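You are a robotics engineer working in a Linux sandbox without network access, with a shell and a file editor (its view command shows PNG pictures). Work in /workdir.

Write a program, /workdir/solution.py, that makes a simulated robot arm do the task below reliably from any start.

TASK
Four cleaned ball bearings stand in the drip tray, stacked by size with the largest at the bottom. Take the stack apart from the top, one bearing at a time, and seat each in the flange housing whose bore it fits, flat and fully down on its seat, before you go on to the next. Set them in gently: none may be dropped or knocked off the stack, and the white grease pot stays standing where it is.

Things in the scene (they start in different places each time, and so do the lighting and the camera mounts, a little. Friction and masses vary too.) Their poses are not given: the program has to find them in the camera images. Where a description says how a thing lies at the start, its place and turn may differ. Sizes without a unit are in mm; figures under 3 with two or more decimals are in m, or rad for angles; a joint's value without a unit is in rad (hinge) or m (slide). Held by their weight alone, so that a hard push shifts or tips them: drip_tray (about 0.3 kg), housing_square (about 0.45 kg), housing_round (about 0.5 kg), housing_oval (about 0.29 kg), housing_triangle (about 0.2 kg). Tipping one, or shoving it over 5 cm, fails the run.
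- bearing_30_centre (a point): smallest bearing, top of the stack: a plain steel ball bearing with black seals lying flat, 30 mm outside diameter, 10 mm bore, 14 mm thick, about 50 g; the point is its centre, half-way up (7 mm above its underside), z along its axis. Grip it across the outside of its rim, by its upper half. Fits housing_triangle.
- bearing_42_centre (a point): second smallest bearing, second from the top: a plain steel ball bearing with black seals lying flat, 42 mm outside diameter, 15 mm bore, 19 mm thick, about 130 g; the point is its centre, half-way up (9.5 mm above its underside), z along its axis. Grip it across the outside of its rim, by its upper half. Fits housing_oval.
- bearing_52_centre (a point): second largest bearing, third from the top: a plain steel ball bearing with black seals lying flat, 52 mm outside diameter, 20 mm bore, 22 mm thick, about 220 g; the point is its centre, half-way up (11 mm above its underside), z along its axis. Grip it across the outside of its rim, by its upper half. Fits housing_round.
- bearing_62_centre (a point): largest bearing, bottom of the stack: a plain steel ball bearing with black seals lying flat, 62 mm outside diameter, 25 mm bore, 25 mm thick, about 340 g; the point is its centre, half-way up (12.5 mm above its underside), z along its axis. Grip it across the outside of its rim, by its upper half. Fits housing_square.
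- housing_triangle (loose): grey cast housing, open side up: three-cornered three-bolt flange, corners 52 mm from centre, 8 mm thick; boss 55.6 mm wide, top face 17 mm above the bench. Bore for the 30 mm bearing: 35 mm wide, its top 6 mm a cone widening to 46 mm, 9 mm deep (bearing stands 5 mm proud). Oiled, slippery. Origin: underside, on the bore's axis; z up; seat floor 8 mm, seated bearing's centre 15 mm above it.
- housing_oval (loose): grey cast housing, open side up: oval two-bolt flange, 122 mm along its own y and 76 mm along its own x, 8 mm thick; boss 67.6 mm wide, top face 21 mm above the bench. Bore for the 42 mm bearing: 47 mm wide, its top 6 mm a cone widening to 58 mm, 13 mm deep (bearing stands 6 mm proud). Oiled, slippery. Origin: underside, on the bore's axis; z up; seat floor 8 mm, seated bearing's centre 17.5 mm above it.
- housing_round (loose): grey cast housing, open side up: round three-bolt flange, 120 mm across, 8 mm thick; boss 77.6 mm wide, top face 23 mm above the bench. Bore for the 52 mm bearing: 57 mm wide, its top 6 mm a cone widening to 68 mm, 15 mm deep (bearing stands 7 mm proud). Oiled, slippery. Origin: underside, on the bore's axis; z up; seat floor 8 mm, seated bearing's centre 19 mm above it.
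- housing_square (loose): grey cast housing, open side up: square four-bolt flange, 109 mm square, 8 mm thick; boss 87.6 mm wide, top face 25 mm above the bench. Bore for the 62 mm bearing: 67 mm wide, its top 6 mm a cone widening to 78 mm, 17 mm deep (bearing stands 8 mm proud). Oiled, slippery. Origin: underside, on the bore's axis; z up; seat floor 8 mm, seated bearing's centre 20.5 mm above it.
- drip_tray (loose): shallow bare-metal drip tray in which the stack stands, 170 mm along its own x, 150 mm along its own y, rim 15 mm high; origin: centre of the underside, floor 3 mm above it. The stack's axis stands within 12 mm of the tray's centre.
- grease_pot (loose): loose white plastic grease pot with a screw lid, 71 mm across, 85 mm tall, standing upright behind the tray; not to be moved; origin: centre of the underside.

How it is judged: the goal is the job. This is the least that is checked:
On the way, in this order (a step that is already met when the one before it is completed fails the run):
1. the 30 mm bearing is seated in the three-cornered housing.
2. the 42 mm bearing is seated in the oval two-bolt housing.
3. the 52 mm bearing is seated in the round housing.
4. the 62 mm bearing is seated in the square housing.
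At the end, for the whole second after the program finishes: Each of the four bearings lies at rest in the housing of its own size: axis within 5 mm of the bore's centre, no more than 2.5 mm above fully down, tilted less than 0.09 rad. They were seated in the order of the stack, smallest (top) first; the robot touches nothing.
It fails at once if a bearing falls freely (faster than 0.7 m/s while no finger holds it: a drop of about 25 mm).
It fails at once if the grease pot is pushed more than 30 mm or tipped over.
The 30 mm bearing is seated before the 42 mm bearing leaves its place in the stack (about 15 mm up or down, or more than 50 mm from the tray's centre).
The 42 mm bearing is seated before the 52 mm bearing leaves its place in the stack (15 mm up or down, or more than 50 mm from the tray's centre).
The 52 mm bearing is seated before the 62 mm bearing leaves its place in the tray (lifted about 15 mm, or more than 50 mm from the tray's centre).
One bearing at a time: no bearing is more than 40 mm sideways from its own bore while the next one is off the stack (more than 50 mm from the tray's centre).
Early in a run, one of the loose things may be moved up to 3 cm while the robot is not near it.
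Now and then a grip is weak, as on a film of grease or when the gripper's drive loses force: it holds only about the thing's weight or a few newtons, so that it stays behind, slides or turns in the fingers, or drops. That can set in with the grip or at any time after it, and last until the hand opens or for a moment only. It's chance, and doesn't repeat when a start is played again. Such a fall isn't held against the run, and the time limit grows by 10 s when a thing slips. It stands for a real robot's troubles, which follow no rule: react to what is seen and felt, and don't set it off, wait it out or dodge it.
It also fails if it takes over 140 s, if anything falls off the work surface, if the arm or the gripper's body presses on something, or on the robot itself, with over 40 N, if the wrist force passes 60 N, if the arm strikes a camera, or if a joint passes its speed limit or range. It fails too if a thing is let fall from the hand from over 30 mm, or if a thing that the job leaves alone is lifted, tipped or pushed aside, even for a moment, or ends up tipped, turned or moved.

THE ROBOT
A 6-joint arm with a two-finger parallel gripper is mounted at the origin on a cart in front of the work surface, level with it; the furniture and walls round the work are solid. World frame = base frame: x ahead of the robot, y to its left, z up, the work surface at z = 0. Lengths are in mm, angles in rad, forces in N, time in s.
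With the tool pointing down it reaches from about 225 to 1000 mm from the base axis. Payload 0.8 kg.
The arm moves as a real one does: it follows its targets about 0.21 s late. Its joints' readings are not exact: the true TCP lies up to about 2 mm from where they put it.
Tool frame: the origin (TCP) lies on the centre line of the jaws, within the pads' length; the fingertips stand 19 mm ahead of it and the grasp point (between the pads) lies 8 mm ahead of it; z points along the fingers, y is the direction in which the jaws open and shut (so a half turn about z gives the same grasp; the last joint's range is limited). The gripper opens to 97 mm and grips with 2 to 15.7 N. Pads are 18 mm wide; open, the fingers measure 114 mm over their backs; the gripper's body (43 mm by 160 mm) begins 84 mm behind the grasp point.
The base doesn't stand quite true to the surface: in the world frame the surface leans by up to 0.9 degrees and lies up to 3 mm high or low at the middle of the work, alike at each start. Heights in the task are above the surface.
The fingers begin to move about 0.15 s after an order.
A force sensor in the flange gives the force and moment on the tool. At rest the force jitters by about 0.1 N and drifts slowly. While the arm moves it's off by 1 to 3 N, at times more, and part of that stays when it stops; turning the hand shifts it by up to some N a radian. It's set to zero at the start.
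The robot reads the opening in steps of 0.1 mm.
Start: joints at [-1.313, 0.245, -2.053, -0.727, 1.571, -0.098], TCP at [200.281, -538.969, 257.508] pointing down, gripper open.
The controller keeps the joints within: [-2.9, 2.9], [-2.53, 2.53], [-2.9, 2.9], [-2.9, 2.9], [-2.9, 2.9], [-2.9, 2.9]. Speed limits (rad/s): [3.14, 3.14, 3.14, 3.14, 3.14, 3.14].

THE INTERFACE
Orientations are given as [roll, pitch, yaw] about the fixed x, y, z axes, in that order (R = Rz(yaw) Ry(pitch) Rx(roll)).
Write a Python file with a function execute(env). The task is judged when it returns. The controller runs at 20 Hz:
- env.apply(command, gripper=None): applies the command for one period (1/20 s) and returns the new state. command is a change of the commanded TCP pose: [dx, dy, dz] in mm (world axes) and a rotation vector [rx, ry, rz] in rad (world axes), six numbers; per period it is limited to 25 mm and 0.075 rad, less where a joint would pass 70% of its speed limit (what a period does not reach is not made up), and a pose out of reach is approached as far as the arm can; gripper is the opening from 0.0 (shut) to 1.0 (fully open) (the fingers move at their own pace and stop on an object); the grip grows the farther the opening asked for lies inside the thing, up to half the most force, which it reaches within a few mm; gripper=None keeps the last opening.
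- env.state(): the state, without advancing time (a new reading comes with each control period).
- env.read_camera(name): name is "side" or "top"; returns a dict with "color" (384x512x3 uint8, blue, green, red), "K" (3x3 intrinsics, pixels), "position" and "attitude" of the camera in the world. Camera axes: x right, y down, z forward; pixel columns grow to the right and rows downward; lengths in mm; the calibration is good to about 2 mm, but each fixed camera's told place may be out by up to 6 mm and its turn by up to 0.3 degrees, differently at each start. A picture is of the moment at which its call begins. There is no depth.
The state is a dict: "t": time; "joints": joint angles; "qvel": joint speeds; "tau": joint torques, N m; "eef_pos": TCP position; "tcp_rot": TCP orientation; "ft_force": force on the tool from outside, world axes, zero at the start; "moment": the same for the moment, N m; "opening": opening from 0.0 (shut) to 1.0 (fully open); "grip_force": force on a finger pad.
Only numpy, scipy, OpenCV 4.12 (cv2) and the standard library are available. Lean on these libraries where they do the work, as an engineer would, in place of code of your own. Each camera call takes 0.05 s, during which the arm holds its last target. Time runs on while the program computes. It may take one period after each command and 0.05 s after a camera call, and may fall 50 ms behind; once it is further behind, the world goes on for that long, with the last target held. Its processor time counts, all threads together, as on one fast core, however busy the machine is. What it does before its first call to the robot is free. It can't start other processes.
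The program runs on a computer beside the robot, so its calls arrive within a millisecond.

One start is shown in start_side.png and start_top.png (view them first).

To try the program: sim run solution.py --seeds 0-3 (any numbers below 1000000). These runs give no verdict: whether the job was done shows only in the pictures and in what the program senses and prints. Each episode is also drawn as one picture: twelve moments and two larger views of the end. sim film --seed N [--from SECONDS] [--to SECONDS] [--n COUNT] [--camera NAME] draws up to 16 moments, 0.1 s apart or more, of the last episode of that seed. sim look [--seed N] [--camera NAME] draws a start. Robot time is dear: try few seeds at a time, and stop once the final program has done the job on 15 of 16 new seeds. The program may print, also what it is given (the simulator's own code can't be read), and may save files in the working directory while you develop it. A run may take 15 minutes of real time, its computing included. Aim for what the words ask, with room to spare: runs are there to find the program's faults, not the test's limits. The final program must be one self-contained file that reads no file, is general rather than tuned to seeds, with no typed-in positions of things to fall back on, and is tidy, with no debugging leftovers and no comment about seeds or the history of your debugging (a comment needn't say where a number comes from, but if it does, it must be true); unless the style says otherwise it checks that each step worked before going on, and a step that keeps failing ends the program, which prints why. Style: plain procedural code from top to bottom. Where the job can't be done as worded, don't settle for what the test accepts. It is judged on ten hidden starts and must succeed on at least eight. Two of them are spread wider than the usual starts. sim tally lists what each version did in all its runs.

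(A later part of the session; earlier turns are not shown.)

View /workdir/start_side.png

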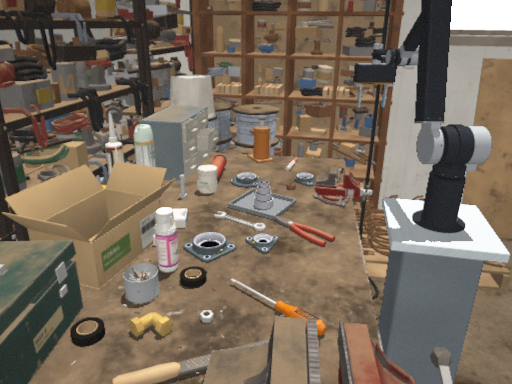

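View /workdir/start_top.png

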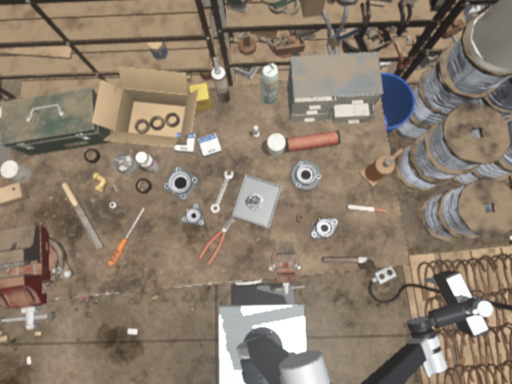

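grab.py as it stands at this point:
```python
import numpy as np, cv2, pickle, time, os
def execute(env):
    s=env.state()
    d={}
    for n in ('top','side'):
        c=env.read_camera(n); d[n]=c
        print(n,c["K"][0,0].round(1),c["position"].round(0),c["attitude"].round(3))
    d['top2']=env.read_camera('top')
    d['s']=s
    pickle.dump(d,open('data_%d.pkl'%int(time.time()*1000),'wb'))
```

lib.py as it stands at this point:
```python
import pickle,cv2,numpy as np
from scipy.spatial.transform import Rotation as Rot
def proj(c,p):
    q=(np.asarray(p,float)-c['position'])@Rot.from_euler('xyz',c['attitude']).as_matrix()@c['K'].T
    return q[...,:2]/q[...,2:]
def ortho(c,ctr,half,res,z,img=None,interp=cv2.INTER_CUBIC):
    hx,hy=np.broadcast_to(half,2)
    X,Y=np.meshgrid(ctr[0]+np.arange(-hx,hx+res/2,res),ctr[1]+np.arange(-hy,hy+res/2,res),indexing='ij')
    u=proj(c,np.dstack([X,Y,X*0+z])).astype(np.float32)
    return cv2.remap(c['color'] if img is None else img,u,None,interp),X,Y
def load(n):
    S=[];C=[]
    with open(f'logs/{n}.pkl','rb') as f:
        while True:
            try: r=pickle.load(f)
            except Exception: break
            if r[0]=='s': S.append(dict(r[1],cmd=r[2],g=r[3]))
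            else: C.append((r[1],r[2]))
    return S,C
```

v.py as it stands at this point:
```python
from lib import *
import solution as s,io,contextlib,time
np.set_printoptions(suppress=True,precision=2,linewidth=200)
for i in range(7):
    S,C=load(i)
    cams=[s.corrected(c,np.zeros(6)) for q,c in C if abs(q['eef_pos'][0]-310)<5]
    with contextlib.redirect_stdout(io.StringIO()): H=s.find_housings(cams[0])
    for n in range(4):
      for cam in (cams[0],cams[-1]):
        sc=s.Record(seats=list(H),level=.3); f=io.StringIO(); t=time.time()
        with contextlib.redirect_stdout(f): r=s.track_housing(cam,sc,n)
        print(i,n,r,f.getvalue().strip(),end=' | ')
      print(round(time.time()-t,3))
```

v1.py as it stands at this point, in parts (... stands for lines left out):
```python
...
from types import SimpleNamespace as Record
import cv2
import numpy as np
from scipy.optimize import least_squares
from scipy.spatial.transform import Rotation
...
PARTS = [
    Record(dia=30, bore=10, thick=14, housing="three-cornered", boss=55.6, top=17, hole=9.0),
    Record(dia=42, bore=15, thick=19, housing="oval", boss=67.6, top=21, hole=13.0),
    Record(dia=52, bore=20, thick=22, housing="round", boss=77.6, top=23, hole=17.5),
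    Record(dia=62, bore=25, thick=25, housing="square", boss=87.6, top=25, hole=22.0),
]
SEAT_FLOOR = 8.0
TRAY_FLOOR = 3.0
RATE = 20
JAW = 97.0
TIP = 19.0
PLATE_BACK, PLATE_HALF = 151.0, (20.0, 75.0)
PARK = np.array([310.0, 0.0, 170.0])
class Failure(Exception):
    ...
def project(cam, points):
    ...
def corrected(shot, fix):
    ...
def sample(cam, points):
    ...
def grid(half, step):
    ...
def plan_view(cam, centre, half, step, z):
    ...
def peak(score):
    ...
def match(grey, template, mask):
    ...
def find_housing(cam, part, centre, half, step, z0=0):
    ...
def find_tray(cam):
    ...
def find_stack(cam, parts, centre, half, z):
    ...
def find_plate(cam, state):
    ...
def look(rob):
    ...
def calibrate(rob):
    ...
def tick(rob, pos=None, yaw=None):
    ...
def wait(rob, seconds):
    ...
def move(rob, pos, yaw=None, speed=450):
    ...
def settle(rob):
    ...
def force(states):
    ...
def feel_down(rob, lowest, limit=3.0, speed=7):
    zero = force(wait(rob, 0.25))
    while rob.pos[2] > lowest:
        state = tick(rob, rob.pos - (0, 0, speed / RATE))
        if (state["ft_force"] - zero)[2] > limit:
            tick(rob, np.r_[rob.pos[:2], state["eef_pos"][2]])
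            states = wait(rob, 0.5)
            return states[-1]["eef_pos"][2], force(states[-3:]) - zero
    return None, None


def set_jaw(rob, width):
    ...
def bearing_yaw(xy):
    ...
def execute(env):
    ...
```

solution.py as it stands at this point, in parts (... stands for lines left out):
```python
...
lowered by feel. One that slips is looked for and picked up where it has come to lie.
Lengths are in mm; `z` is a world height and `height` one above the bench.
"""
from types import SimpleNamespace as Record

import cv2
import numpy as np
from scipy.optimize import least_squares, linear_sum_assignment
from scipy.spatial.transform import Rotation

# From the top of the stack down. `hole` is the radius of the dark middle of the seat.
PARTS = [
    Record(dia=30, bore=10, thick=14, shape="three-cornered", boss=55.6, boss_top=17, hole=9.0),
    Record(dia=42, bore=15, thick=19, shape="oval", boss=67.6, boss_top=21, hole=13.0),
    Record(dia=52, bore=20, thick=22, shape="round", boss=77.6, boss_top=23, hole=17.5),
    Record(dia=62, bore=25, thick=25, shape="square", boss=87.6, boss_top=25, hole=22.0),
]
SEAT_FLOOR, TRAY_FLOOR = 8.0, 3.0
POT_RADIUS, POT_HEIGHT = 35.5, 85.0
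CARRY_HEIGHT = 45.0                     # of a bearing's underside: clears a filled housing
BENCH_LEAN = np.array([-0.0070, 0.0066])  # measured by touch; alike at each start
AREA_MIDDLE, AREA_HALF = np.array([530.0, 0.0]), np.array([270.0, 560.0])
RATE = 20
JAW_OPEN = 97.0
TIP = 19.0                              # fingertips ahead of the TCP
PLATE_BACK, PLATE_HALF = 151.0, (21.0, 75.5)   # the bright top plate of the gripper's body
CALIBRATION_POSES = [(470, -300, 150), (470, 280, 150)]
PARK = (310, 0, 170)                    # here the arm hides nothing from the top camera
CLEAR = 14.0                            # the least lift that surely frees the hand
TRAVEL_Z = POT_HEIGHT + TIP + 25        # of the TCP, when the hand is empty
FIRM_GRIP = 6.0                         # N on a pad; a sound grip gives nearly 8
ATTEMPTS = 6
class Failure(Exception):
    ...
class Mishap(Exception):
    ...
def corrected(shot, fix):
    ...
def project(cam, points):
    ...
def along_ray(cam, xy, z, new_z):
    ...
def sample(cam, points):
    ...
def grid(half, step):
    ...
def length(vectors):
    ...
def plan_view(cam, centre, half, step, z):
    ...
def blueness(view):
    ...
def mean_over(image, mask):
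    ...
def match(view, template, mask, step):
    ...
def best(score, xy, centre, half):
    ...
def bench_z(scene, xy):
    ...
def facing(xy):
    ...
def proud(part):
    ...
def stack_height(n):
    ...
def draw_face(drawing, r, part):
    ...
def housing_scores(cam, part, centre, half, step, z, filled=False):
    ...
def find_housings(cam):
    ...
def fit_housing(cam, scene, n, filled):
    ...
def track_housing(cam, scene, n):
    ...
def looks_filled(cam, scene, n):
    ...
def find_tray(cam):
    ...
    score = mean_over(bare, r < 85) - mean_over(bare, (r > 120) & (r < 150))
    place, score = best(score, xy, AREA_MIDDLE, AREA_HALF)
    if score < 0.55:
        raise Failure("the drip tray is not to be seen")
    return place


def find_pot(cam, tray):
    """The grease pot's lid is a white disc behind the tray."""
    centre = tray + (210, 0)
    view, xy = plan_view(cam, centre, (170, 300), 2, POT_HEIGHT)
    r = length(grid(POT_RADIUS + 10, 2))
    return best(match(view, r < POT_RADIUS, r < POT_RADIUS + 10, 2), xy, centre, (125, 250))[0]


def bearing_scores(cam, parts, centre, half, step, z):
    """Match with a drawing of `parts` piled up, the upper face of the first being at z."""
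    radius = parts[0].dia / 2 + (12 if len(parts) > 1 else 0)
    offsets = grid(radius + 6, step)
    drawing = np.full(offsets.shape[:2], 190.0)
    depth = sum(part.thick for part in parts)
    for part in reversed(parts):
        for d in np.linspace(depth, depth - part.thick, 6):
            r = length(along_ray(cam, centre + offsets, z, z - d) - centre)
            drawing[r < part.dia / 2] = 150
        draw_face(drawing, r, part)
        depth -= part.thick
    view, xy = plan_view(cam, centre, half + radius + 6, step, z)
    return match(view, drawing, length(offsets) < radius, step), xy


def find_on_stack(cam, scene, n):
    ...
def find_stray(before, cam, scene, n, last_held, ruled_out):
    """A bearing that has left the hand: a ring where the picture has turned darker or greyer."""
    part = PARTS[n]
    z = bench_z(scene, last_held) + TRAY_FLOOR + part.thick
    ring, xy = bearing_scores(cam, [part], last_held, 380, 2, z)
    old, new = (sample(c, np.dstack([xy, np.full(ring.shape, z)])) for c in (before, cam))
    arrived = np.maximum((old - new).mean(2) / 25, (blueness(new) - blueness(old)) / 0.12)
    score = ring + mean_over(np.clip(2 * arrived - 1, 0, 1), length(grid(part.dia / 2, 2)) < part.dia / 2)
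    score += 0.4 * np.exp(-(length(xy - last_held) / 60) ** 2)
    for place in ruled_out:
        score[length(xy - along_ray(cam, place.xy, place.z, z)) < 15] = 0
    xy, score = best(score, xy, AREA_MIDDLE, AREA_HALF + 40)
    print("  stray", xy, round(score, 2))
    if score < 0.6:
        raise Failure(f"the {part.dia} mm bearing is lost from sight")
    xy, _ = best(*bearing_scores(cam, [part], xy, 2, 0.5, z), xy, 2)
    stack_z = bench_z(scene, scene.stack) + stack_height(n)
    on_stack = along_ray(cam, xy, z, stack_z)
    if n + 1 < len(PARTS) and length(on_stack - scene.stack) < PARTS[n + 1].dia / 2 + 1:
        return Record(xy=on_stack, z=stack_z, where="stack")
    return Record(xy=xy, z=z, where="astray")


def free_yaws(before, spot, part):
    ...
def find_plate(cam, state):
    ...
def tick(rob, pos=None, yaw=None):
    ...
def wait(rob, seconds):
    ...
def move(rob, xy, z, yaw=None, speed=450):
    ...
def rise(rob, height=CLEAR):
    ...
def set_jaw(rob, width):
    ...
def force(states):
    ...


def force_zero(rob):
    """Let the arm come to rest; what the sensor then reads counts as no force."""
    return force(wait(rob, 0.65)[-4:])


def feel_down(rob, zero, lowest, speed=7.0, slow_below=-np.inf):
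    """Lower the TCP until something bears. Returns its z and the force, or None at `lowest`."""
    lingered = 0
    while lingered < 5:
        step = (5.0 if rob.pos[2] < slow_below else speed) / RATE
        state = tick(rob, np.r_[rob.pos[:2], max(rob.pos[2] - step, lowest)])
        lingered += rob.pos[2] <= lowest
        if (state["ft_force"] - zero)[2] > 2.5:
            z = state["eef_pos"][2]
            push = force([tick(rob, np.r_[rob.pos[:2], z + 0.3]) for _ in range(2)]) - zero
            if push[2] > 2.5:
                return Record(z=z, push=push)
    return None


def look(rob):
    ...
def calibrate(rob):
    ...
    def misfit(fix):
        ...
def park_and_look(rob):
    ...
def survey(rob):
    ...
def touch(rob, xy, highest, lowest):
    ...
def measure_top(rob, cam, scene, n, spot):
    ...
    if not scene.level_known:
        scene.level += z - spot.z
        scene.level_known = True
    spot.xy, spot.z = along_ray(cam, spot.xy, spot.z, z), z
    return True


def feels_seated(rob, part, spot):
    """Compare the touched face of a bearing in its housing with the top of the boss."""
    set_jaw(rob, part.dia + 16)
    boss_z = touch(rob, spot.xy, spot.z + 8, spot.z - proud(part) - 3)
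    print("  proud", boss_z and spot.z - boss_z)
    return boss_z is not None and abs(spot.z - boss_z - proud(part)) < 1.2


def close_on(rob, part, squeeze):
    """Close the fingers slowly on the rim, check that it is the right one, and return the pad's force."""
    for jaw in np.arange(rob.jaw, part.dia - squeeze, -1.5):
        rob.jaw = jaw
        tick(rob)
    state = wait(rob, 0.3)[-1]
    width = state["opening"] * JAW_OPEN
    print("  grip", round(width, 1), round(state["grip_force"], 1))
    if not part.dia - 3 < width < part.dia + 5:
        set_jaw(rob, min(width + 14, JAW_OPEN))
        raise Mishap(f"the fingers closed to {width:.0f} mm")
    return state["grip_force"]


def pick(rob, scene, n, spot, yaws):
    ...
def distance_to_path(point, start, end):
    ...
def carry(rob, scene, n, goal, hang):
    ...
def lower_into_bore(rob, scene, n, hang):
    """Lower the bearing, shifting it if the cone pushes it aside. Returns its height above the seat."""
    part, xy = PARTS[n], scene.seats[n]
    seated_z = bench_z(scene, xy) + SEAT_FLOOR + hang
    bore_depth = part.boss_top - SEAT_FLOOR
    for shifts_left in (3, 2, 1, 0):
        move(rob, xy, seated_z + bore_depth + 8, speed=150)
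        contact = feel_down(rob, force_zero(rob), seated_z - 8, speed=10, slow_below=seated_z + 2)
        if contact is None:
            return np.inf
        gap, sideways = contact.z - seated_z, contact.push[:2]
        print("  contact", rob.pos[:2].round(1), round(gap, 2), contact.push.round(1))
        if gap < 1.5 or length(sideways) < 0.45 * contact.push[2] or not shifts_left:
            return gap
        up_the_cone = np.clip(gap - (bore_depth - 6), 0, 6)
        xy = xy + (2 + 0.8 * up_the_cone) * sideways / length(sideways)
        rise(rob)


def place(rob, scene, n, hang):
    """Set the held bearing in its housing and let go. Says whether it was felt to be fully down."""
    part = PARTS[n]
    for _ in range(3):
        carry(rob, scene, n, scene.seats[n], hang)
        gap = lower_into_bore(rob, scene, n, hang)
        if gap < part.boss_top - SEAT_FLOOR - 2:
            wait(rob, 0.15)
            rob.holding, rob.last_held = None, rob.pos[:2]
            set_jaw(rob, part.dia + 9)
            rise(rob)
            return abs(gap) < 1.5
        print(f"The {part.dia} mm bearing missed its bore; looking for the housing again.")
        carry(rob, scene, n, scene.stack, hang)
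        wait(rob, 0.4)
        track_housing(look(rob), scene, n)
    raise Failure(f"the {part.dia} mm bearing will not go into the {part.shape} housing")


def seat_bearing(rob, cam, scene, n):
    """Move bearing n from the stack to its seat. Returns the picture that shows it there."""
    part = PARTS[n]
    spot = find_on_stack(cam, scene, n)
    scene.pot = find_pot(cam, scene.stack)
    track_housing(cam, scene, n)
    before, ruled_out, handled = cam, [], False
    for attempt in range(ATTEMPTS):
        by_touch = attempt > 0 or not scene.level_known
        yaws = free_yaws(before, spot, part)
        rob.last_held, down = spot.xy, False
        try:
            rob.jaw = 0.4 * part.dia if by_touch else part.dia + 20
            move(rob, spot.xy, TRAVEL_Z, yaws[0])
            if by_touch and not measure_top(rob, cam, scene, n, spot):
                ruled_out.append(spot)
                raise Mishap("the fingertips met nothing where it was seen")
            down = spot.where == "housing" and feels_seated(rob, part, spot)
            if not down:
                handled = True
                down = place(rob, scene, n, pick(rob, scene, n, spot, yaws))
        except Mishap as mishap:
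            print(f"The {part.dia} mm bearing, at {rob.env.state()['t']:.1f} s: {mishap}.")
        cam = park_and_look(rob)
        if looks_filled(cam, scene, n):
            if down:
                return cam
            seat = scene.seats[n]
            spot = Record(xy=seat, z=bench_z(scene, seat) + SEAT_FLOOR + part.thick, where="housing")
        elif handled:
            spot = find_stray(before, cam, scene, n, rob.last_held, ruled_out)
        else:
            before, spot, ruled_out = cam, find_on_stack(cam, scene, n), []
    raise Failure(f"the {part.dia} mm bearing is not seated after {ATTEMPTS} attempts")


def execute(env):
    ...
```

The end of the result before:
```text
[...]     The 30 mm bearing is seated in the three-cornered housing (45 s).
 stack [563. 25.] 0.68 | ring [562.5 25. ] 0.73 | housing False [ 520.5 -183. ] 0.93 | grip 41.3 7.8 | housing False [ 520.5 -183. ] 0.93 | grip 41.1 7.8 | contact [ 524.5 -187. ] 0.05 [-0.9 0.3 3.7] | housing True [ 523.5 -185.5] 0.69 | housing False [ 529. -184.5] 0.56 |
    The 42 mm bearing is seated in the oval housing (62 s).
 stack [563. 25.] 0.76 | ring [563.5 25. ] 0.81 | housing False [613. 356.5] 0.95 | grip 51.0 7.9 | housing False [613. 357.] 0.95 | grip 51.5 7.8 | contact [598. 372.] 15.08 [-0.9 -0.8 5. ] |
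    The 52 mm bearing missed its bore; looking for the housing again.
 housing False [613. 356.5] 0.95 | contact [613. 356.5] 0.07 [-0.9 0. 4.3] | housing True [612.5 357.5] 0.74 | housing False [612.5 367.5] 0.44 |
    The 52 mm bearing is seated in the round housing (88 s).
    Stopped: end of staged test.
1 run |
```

```bash
cd /workdir; python3 - <<'E'
s=open('solution.py').read()
def sub(a,b):
    global s
    assert s.count(a)==1,a
    s=s.replace(a,b)
sub("def feel_down(rob, zero, lowest, speed=7.0, slow_below=-np.inf):","def feel_down(rob, zero, lowest, speed, slow_below=-np.inf, limit=2.5):")
sub('zero)[2] > 2.5:','zero)[2] > limit:'); sub("if push[2] > 2.5:","if push[2] > limit:")
sub('''        contact = feel_down(rob, force_zero(rob), seated_z - 8, speed=10, slow_below=seated_z + 2)
''','''        zero = force_zero(rob)
        contact = feel_down(rob, zero, seated_z - 8, speed=10, slow_below=seated_z + 2)
        if contact and 1.5 < contact.z - seated_z < bore_depth - 2:
            contact = feel_down(rob, zero, seated_z - 8, speed=10, limit=7)     # levels a tilted bearing
''')
i=s.index("def feels_seated"); j=s.index("def close_on")
s=s[:i]+'''def feels_seated(rob, part, xy, top_z):
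    """Compare the touched face of a bearing in its housing with the top of the boss."""
    set_jaw(rob, part.dia + 16)
    boss_z = touch(rob, xy, top_z + 8, top_z - proud(part) - 3)
    print("  proud", boss_z and top_z - boss_z)
    return boss_z is not None and abs(top_z - boss_z - proud(part)) < 1.2


'''+s[j:]
sub("feels_seated(rob, part, spot)","feels_seated(rob, part, spot.xy, spot.z)")
i=s.index("def place("); j=s.index("def seat_bearing")
s=s[:i]+'''def place(rob, scene, n, hang):
    """Set the held bearing in its housing and let go. Says whether it was felt to be fully down."""
    part = PARTS[n]
    for _ in range(3):
        carry(rob, scene, n, scene.seats[n], hang)
        gap = lower_into_bore(rob, scene, n, hang)
        if gap < part.boss_top - SEAT_FLOOR - 2:
            break
        print(f"The {part.dia} mm bearing missed its bore; looking for the housing again.")
        carry(rob, scene, n, scene.stack, hang)
        wait(rob, 0.4)
        track_housing(look(rob), scene, n)
    else:
        raise Failure(f"the {part.dia} mm bearing will not go into the {part.shape} housing")
    wait(rob, 0.15)
    xy = rob.pos[:2]
    rob.holding, rob.last_held = None, xy
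    set_jaw(rob, part.dia + 9)
    rise(rob, CLEAR + part.thick / 2)
    if abs(gap) < 1.5:
        return True
    # It may only have shifted in the fingers, so feel how it lies.
    set_jaw(rob, 0.4 * part.dia)
    seated_top = bench_z(scene, xy) + SEAT_FLOOR + part.thick
    top_z = touch(rob, xy, seated_top + max(gap, 0) + 9, seated_top - 8)
    return top_z is not None and feels_seated(rob, part, xy, top_z)


'''+s[j:]
open('solution.py','w').write(s)
E
cat > grab.py <<'E'
import pickle,time
def execute(env):
    s=env.state(); c=env.read_camera('top'); f='data/t_%d.pkl'%(time.time()*1e6); pickle.dump(dict(s=s,top=c),open(f,'wb')); print('F',f)
E
sim run grab.py --seeds 100-147 | awk '/^seed [0-9]+:/{s=$2; sub(":","",s)} /F data/{system("mv " $2 " data/s" s ".pkl")}'
cat > v.py <<'E'
from lib import *
import solution as s,io,contextlib,time
np.set_printoptions(suppress=True,precision=2,linewidth=200)
T=[]
for i in range(100,148):
    d=pickle.load(open(f'data/s{i}.pkl','rb')); cam=s.corrected(d['top'],np.zeros(6)); f=io.StringIO()
    with contextlib.redirect_stdout(f):
        s.find_plate(cam,d['s'])
        sc=s.Record(seats=s.find_housings(cam),level=0.)
        sp=s.find_on_stack(cam,sc,0); pot=s.find_pot(cam,sc.stack)
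        st=s.find_stray(cam,cam,sc,0,sp.xy,[])
    L=f.getvalue().split('\n')
    print(i,L[0].split(']')[1],L[1][9:],L[2],L[3].split(']')[1],st.where,(st.xy-sp.xy).round(),int(min(s.distance_to_path(pot,sc.stack,h) for h in sc.seats)))
    im=cam.image.copy()
    for k,h in enumerate(sc.seats): cv2.putText(im,str(k),tuple((s.project(cam,np.r_[h,8])+(8,-8)).astype(int)),0,.5,(0,255,0),1)
    for p in (np.r_[pot,85],np.r_[sp.xy,83]): cv2.circle(im,tuple(s.project(cam,p).round().astype(int)),2,(0,0,255),-1)
    T.append(im[110:280,110:410])
cv2.imwrite('pics/z.png',np.vstack([np.hstack(T[i*6:i*6+6]) for i in range(8)]))
E
python3 v.py
```

View /workdir/pics/z.png

```text
100  [-1.5  0.  [0.91 0.87 0.89 0.93] [0.39 0.51 0.63 0.7 ]   stack [593. -63.] 0.76  0.75 stack [0. 2.] 131
101  [-1.  0. [0.94 0.95 0.95 0.94] [0.82 0.54 0.68 0.65]   stack [669.   0.] 0.79  0.77 stack [-1. -2.] 165
102  [-2. -1. [0.9  0.87 0.93 0.93] [0.87 0.51 0.64 0.73]   stack [664.   9.] 0.75  0.72 stack [-1.  0.] 300
103  [-1.  -1.5 [0.91 0.93 0.94 0.95] [0.81 0.63 0.78 0.79]   stack [620. -94.] 0.79  0.76 stack [-1. -2.] 181
104  [-1. -1. [0.93 0.92 0.95 0.92] [0.48 0.46 0.62 0.69]   stack [460.  28.] 0.72  0.77 stack [ 1. -6.] 171
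105  [-1. -1. [0.89 0.92 0.92 0.91] [0.79 0.6  0.72 0.77]   stack [538. 126.] 0.78  0.76 stack [-0. -1.] 206
106  [-1.5 -1.5 [0.9  0.89 0.92 0.91] [0.37 0.39 0.53 0.52]   stack [494.  59.] 0.62  0.7 stack [0. 1.] 131
107  [-1.5 -1.  [0.92 0.92 0.93 0.95] [0.84 0.45 0.57 0.62]   stack [556.   9.] 0.77  0.67 stack [-14. -14.] 181
Traceback (most recent call last):
  File "/workdir/v.py", line 11, in <module>
    st=s.find_stray(cam,cam,sc,0,sp.xy,[])
  File "/workdir/solution.py", line 260, in find_stray
    raise Failure(f"the {part.dia} mm bearing is lost from sight")
solution.Failure: the 30 mm bearing is lost from sight
```

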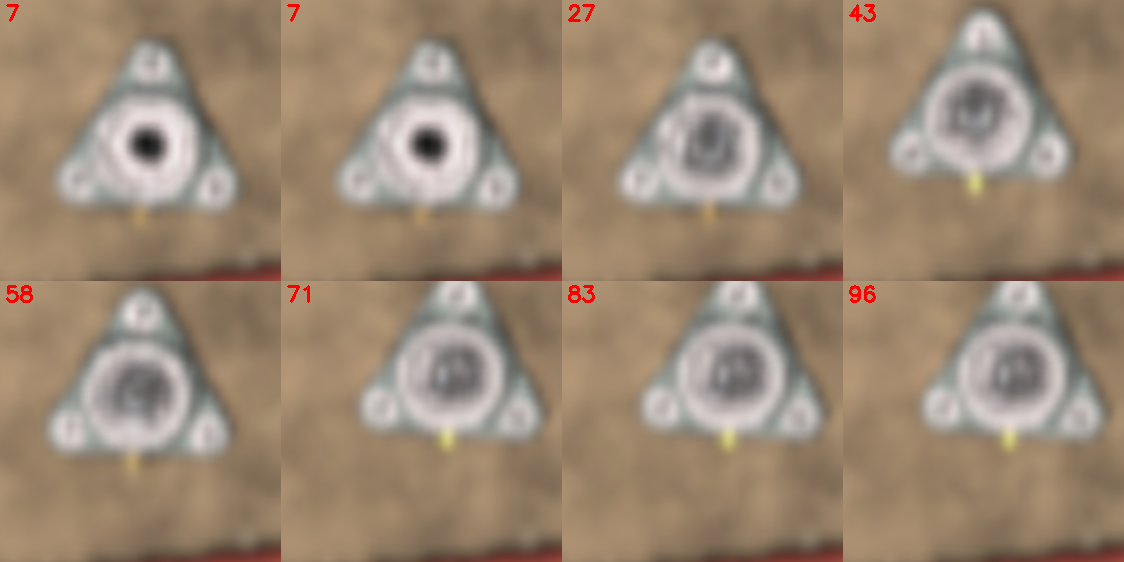

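```bash
cd /workdir; python3 - <<'E'
s=open('solution.py').read()
i=s.index("    score = ring + mean_over("); j=s.index("    xy, _ = best(*bearing_scores(cam, [part], xy, 2")
s=s[:i]+'''    arrived = mean_over(np.clip(2 * arrived - 1, 0, 1), length(grid(part.dia / 2, 2)) < part.dia / 2)
    score = (arrived > 0.3) * (ring + arrived + 0.4 * np.exp(-(length(xy - last_held) / 60) ** 2))
    for place in ruled_out:
        score[length(xy - along_ray(cam, place.xy, place.z, z)) < 15] = 0
    xy, score = best(score, xy, AREA_MIDDLE, AREA_HALF + 40)
    print("  stray", xy, round(score, 2))
    if score < 0.7:     # nothing has turned up, so it has stayed behind
        return find_on_stack(cam, scene, n)
'''+s[j:]
open('solution.py','w').write(s)
E
sed -i "s/L\[3\].split(']')\[1\],st.where,(st.xy-sp.xy).round(),/pot-sp.xy,/" v.py; python3 v.py
```

View /workdir/pics/z.png

```text
100  [-1.5  0.  [0.91 0.87 0.89 0.93] [0.39 0.51 0.63 0.7 ]   stack [593. -63.] 0.76 [156. 234.] 131
101  [-1.  0. [0.94 0.95 0.95 0.94] [0.82 0.54 0.68 0.65]   stack [669.   0.] 0.79 [160.  42.] 165
102  [-2. -1. [0.9  0.87 0.93 0.93] [0.87 0.51 0.64 0.73]   stack [664.   9.] 0.75 [226. 202.] 300
103  [-1.  -1.5 [0.91 0.93 0.94 0.95] [0.81 0.63 0.78 0.79]   stack [620. -94.] 0.79 [170. 102.] 181
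104  [-1. -1. [0.93 0.92 0.95 0.92] [0.48 0.46 0.62 0.69]   stack [460.  28.] 0.72 [220. -90.] 171
105  [-1. -1. [0.89 0.92 0.92 0.91] [0.79 0.6  0.72 0.77]   stack [538. 126.] 0.78 [ 204. -154.] 206
106  [-1.5 -1.5 [0.9  0.89 0.92 0.91] [0.37 0.39 0.53 0.52]   stack [494.  59.] 0.62 [222. -84.] 131
107  [-1.5 -1.  [0.92 0.92 0.93 0.95] [0.84 0.45 0.57 0.62]   stack [556.   9.] 0.77 [192. -60.] 181
108  [-1.5 -0.5 [0.93 0.87 0.91 0.95] [0.78 0.39 0.56 0.62]   stack [529. -36.] 0.62 [198. -46.] 139
109  [-1.  0. [0.91 0.93 0.94 0.94] [0.81 0.63 0.74 0.68]   stack [645. -42.] 0.84 [204. 108.] 226
110  [-1.5 -0.5 [0.83 0.87 0.88 0.91] [0.52 0.43 0.48 0.49]   stack [532.  68.] 0.67 [174. -96.] 170
111  [-2. -1. [0.86 0.89 0.9  0.9 ] [0.58 0.45 0.52 0.43]   stack [ 590. -102.] 0.59 [102. 188.] 120
112  [-1.5 -1.  [0.9  0.91 0.95 0.95] [0.8  0.45 0.61 0.61]   stack [553.  12.] 0.72 [190.  38.] 179
113  [-1.5 -1.  [0.91 0.89 0.92 0.93] [0.85 0.46 0.66 0.79]   stack [493.   1.] 0.73 [262.  10.] 238
114  [-0.5  0.  [0.92 0.93 0.96 0.95] [0.43 0.6  0.68 0.69]   stack [544. -17.] 0.79 [186. -68.] 111
115  [-0.5  0.  [0.92 0.91 0.9  0.95] [0.83 0.53 0.67 0.72]   stack [598.  77.] 0.77 [ 200. -104.] 164
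116  [-1.  -0.5 [0.89 0.93 0.92 0.93] [0.76 0.51 0.69 0.77]   stack [530. -35.] 0.81 [184.  58.] 158
117  [-1.   0.5 [0.91 0.89 0.92 0.91] [0.67 0.5  0.61 0.64]   stack [487.  24.] 0.69 [208.  32.] 200
118  [-1.5 -0.5 [0.92 0.92 0.95 0.95] [0.8  0.57 0.72 0.74]   stack [634. -23.] 0.74 [148. 104.] 150
119  [-1.  -0.5 [0.93 0.9  0.92 0.95] [0.79 0.53 0.68 0.73]   stack [553.  26.] 0.81 [184.  22.] 179
120  [0. 0. [0.91 0.93 0.95 0.95] [0.8  0.61 0.78 0.81]   stack [537. -87.] 0.84 [188.  56.] 190
121  [-1.5 -0.5 [0.91 0.9  0.91 0.93] [0.36 0.47 0.61 0.66]   stack [505. -24.] 0.64 [224.  34.] 218
122  [-1.5 -0.5 [0.89 0.9  0.93 0.93] [0.43 0.39 0.5  0.61]   stack [658.  42.] 0.7 [ 118. -126.] 142
123  [-2.  -0.5 [0.84 0.89 0.89 0.91] [0.82 0.4  0.52 0.52]   stack [585. -88.] 0.55 [164.  90.] 156
124  [-2. -1. [0.93 0.93 0.94 0.95] [0.81 0.59 0.74 0.72]   stack [693. -65.] 0.8 [ 256. -118.] 281
125  [-2.  -0.5 [0.91 0.89 0.93 0.93] [0.68 0.55 0.66 0.7 ]   stack [595. -51.] 0.79 [148.  88.] 161
126  [-1.5 -1.  [0.92 0.94 0.96 0.93] [0.58 0.56 0.66 0.58]   stack [573. -73.] 0.78 [176. 130.] 177
127  [-1.5 -1.  [0.93 0.93 0.94 0.95] [0.61 0.53 0.65 0.7 ]   stack [617.  52.] 0.8 [186. -38.] 181
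128  [-1.5  0.  [0.92 0.94 0.95 0.95] [0.77 0.61 0.76 0.76]   stack [594.  45.] 0.82 [ 130. -120.] 151
129  [-2.  0. [0.93 0.9  0.91 0.89] [0.72 0.49 0.64 0.76]   stack [558. -94.] 0.73 [192.  32.] 185
130  [-0.5  0.  [0.93 0.91 0.89 0.94] [0.81 0.38 0.49 0.64]   stack [517.  -7.] 0.67 [214. -26.] 165
131  [-1.5 -1.  [0.89 0.9  0.89 0.92] [0.84 0.51 0.61 0.65]   stack [450.  33.] 0.78 [240. -36.] 185
132  [-1.5 -1.  [0.92 0.91 0.93 0.94] [0.78 0.49 0.56 0.52]   stack [640. -23.] 0.68 [ 150. -110.] 179
133  [-0.5 -0.5 [0.89 0.92 0.91 0.92] [0.78 0.43 0.54 0.54]   stack [ 649. -108.] 0.71 [ 86. 132.] 110
134  [-1.  -0.5 [0.94 0.94 0.94 0.93] [0.66 0.55 0.67 0.66]   stack [573. -29.] 0.73 [184.  -4.] 181
135  [-2.  -0.5 [0.86 0.84 0.91 0.92] [0.8  0.34 0.45 0.59]   stack [612.  56.] 0.5 [  96. -116.] 83
136  [-1.5 -1.  [0.92 0.93 0.94 0.94] [0.76 0.56 0.66 0.72]   stack [619.  74.] 0.82 [  96. -126.] 119
137  [-2.  -1.5 [0.93 0.93 0.89 0.92] [0.43 0.59 0.7  0.67]   stack [589.  13.] 0.8 [158. -58.] 165
138  [-1.5 -1.  [0.91 0.92 0.93 0.93] [0.69 0.37 0.6  0.67]   stack [546.  78.] 0.7 [ 166. -130.] 157
139  [-1.  -0.5 [0.89 0.94 0.92 0.93] [0.87 0.49 0.64 0.72]   stack [555. -85.] 0.64 [174. 162.] 151
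140  [-1.5 -1.  [0.86 0.88 0.9  0.9 ] [0.67 0.43 0.56 0.57]   stack [528. -42.] 0.76 [194. 106.] 195
141  [-2.  -1.5 [0.87 0.9  0.9  0.92] [0.35 0.36 0.46 0.51]   stack [636. -19.] 0.69 [162.   8.] 162
142  [-0.5 -0.5 [0.93 0.93 0.96 0.95] [0.77 0.71 0.83 0.76]   stack [519. -14.] 0.86 [244.  34.] 205
143  [-2.  0. [0.93 0.93 0.93 0.95] [0.61 0.47 0.6  0.57]   stack [618.  50.] 0.7 [152.  14.] 152
144  [-1.  -0.5 [0.91 0.92 0.9  0.91] [0.63 0.42 0.54 0.68]   stack [557. -35.] 0.71 [178.  16.] 166
145  [-1.5 -1.  [0.9  0.91 0.94 0.94] [0.46 0.6  0.75 0.73]   stack [599. -85.] 0.84 [ 98. 108.] 120
146  [-1.  -0.5 [0.83 0.82 0.85 0.88] [0.71 0.42 0.46 0.62]   stack [541. -64.] 0.66 [146. 160.] 105
147  [-1.5 -0.5 [0.9  0.91 0.95 0.95] [0.74 0.53 0.63 0.66]   stack [630.  87.] 0.75 [118.  92.] 109
```

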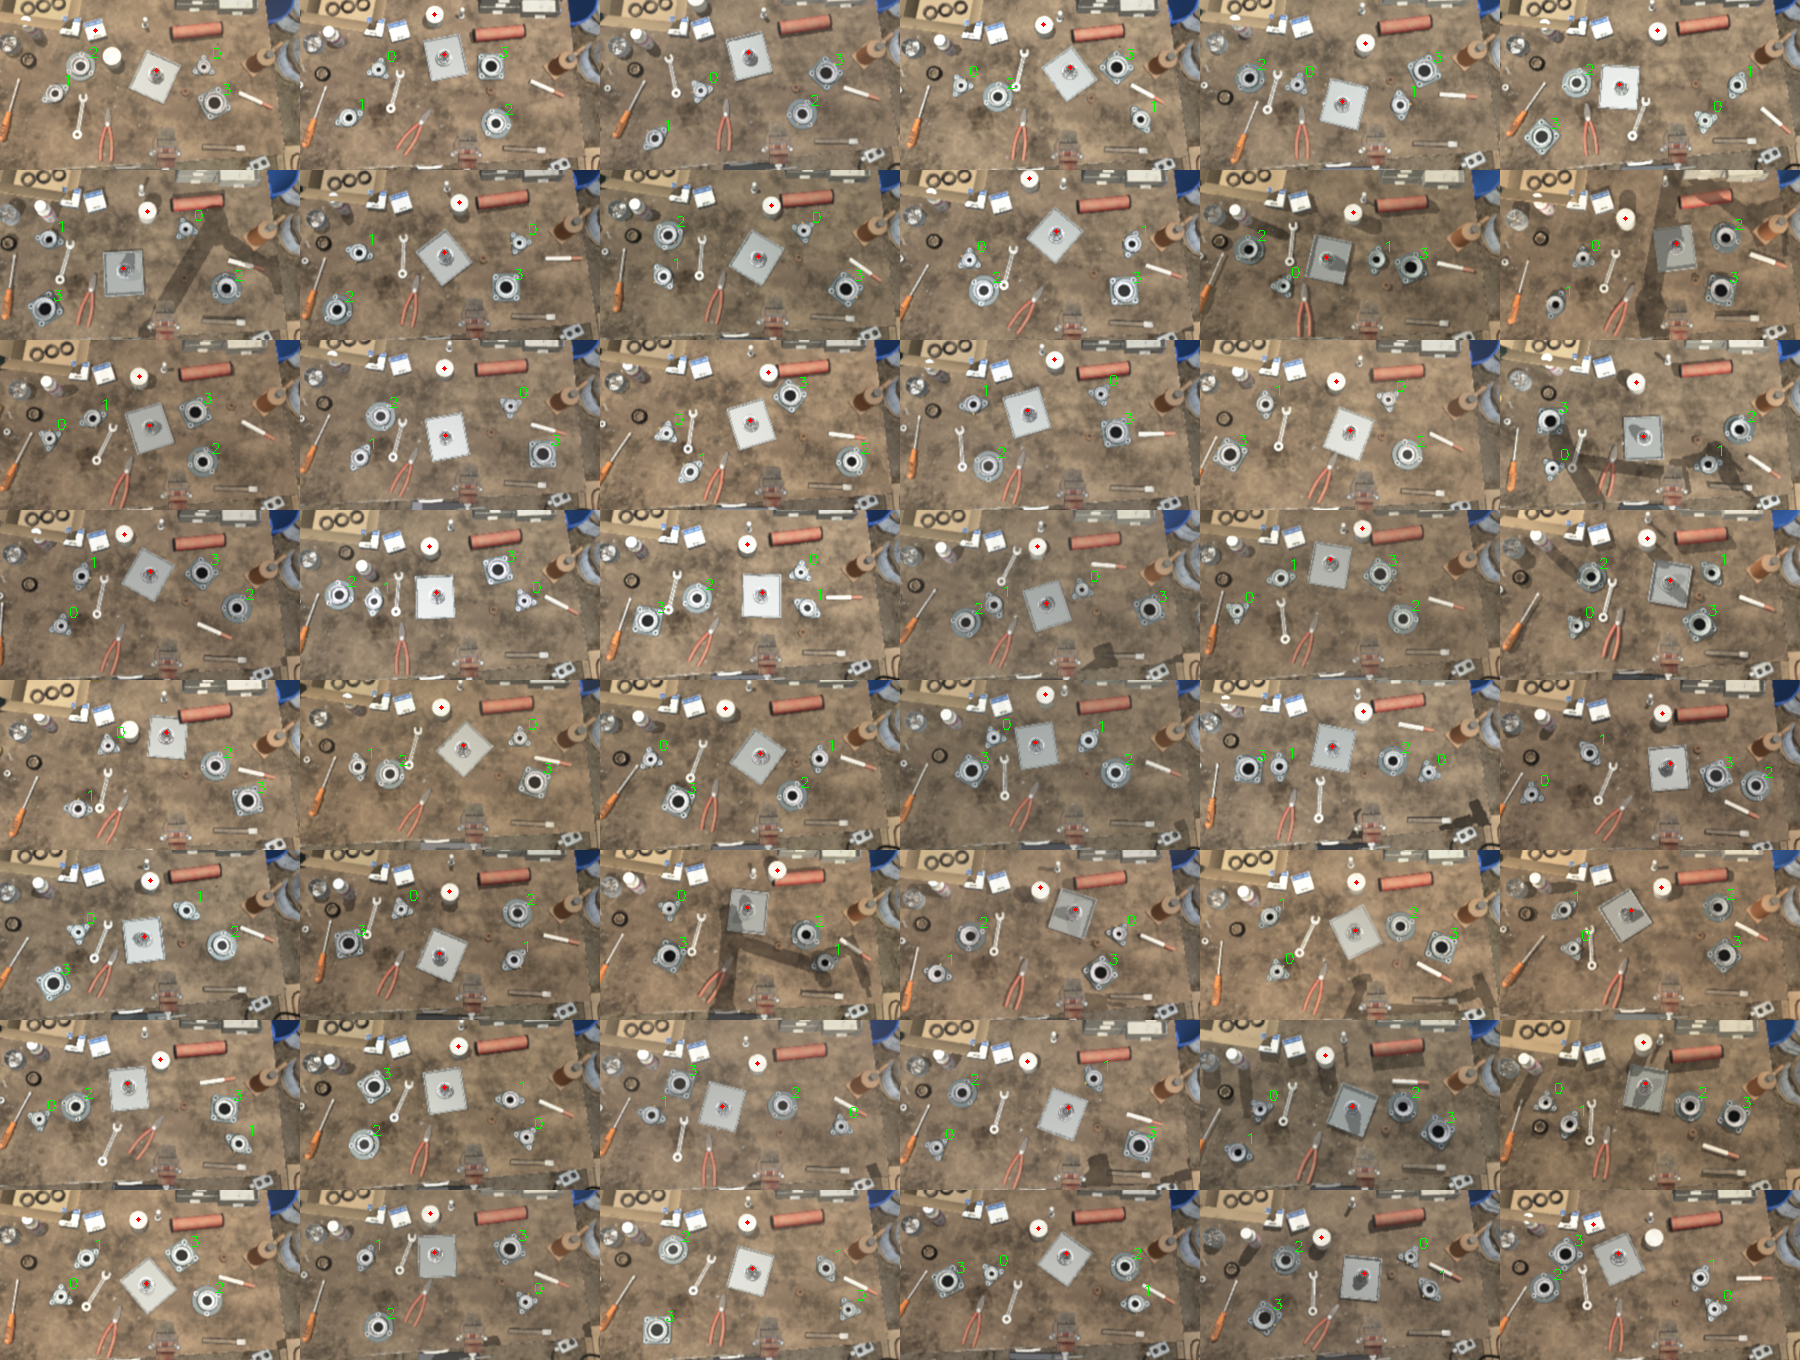

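```bash
cd /workdir; sed -i "s/top=c)/top=c,side=env.read_camera('side'))/" grab.py
sim run grab.py --seeds 100-147 | awk '/^seed [0-9]+:/{s=$2; sub(":","",s)} /F data/{system("mv " $2 " data/s" s ".pkl")}'
python3 - <<'E'
s=open('solution.py').read()
i=s.index("def find_pot"); j=s.index("def bearing_scores")
s=s[:i]+'''def map_obstacles(top, side, known):
    """Cells (xy, height) of the bulky things on the bench, other than the `known` (xy, radius).

    A column counts as filled as far up as neither camera sees bare bench through it.
    """
    step = 6
    xy = grid(AREA_HALF + 90, step) + AREA_MIDDLE
    levels = np.arange(15, 220, 10)
    filled = np.ones((len(levels), *xy.shape[:2]), bool)
    for cam in (top, side):
        views = np.array([sample(cam, np.dstack([xy, np.full(xy.shape[:2], z)])) for z in levels])
        tint = views[..., :2] / (views[..., 2:] + 1)
        filled &= length(tint - np.median(tint[0], axis=(0, 1))) > 0.13
    for place, radius in known:
        filled[0, length(xy - place) < radius] = False
    bulky = binary_opening(filled[0], length(grid(20, step)) < 20)
    height = levels[0] + 10 * np.cumprod(filled, axis=0).sum(0)
    return Record(xy=xy[bulky], height=height[bulky])


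'''+s[j:]
s=s.replace("from scipy.optimize","from scipy.ndimage import binary_opening\nfrom scipy.optimize")
open('solution.py','w').write(s)
E
cat > v.py <<'E'
from lib import *
import solution as s,io,contextlib,time,sys
np.set_printoptions(suppress=True,precision=2,linewidth=200)
T=[]
for i in (100,102,106,111,114,119,124,133,135,140,141,146):
    d=pickle.load(open(f'data/s{i}.pkl','rb')); cam,side=(s.corrected(d[k],np.zeros(6)) for k in('top','side')); f=io.StringIO()
    with contextlib.redirect_stdout(f):
        H=s.find_housings(cam); tr=s.find_tray(cam)
    t=time.time(); o=s.map_obstacles(cam,side,[(h,p.boss/2+30) for h,p in zip(H,s.PARTS)]+[(tr,105)]); print(time.time()-t)
    v,xy=s.plan_view(cam,s.AREA_MIDDLE,(360,650),2,0); v=(v.clip(0,255)*.8).astype(np.uint8)
    col=cv2.applyColorMap((o.height*255/225).astype(np.uint8)[:,None],cv2.COLORMAP_JET)[:,0]
    for p,c in zip(o.xy,col):
        k=((p-xy[0,0])/2).round().astype(int); v[k[0]:k[0]+2,k[1]:k[1]+2]=c
    v=v[::-1,::-1].copy()
    from scipy.ndimage import maximum_filter
    for p,h in zip(o.xy,o.height):
        near=s.length(o.xy-p)<70
        if (o.xy[near][o.height[near].argmax()]==p).all():
            k=((xy[-1,-1]-p)/2).astype(int); cv2.putText(v,str(h),(k[1],k[0]),0,.5,(0,255,0),2)
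    cv2.putText(v,str(i),(5,350),0,.7,(255,255,255),2)
    T.append(v)
cv2.imwrite('pics/z.png',np.vstack([np.hstack(T[i*3:i*3+3]) for i in range(4)]))
E
python3 v.py | tail -1
```

View /workdir/pics/z.png

```text
0.09166216850280762
```

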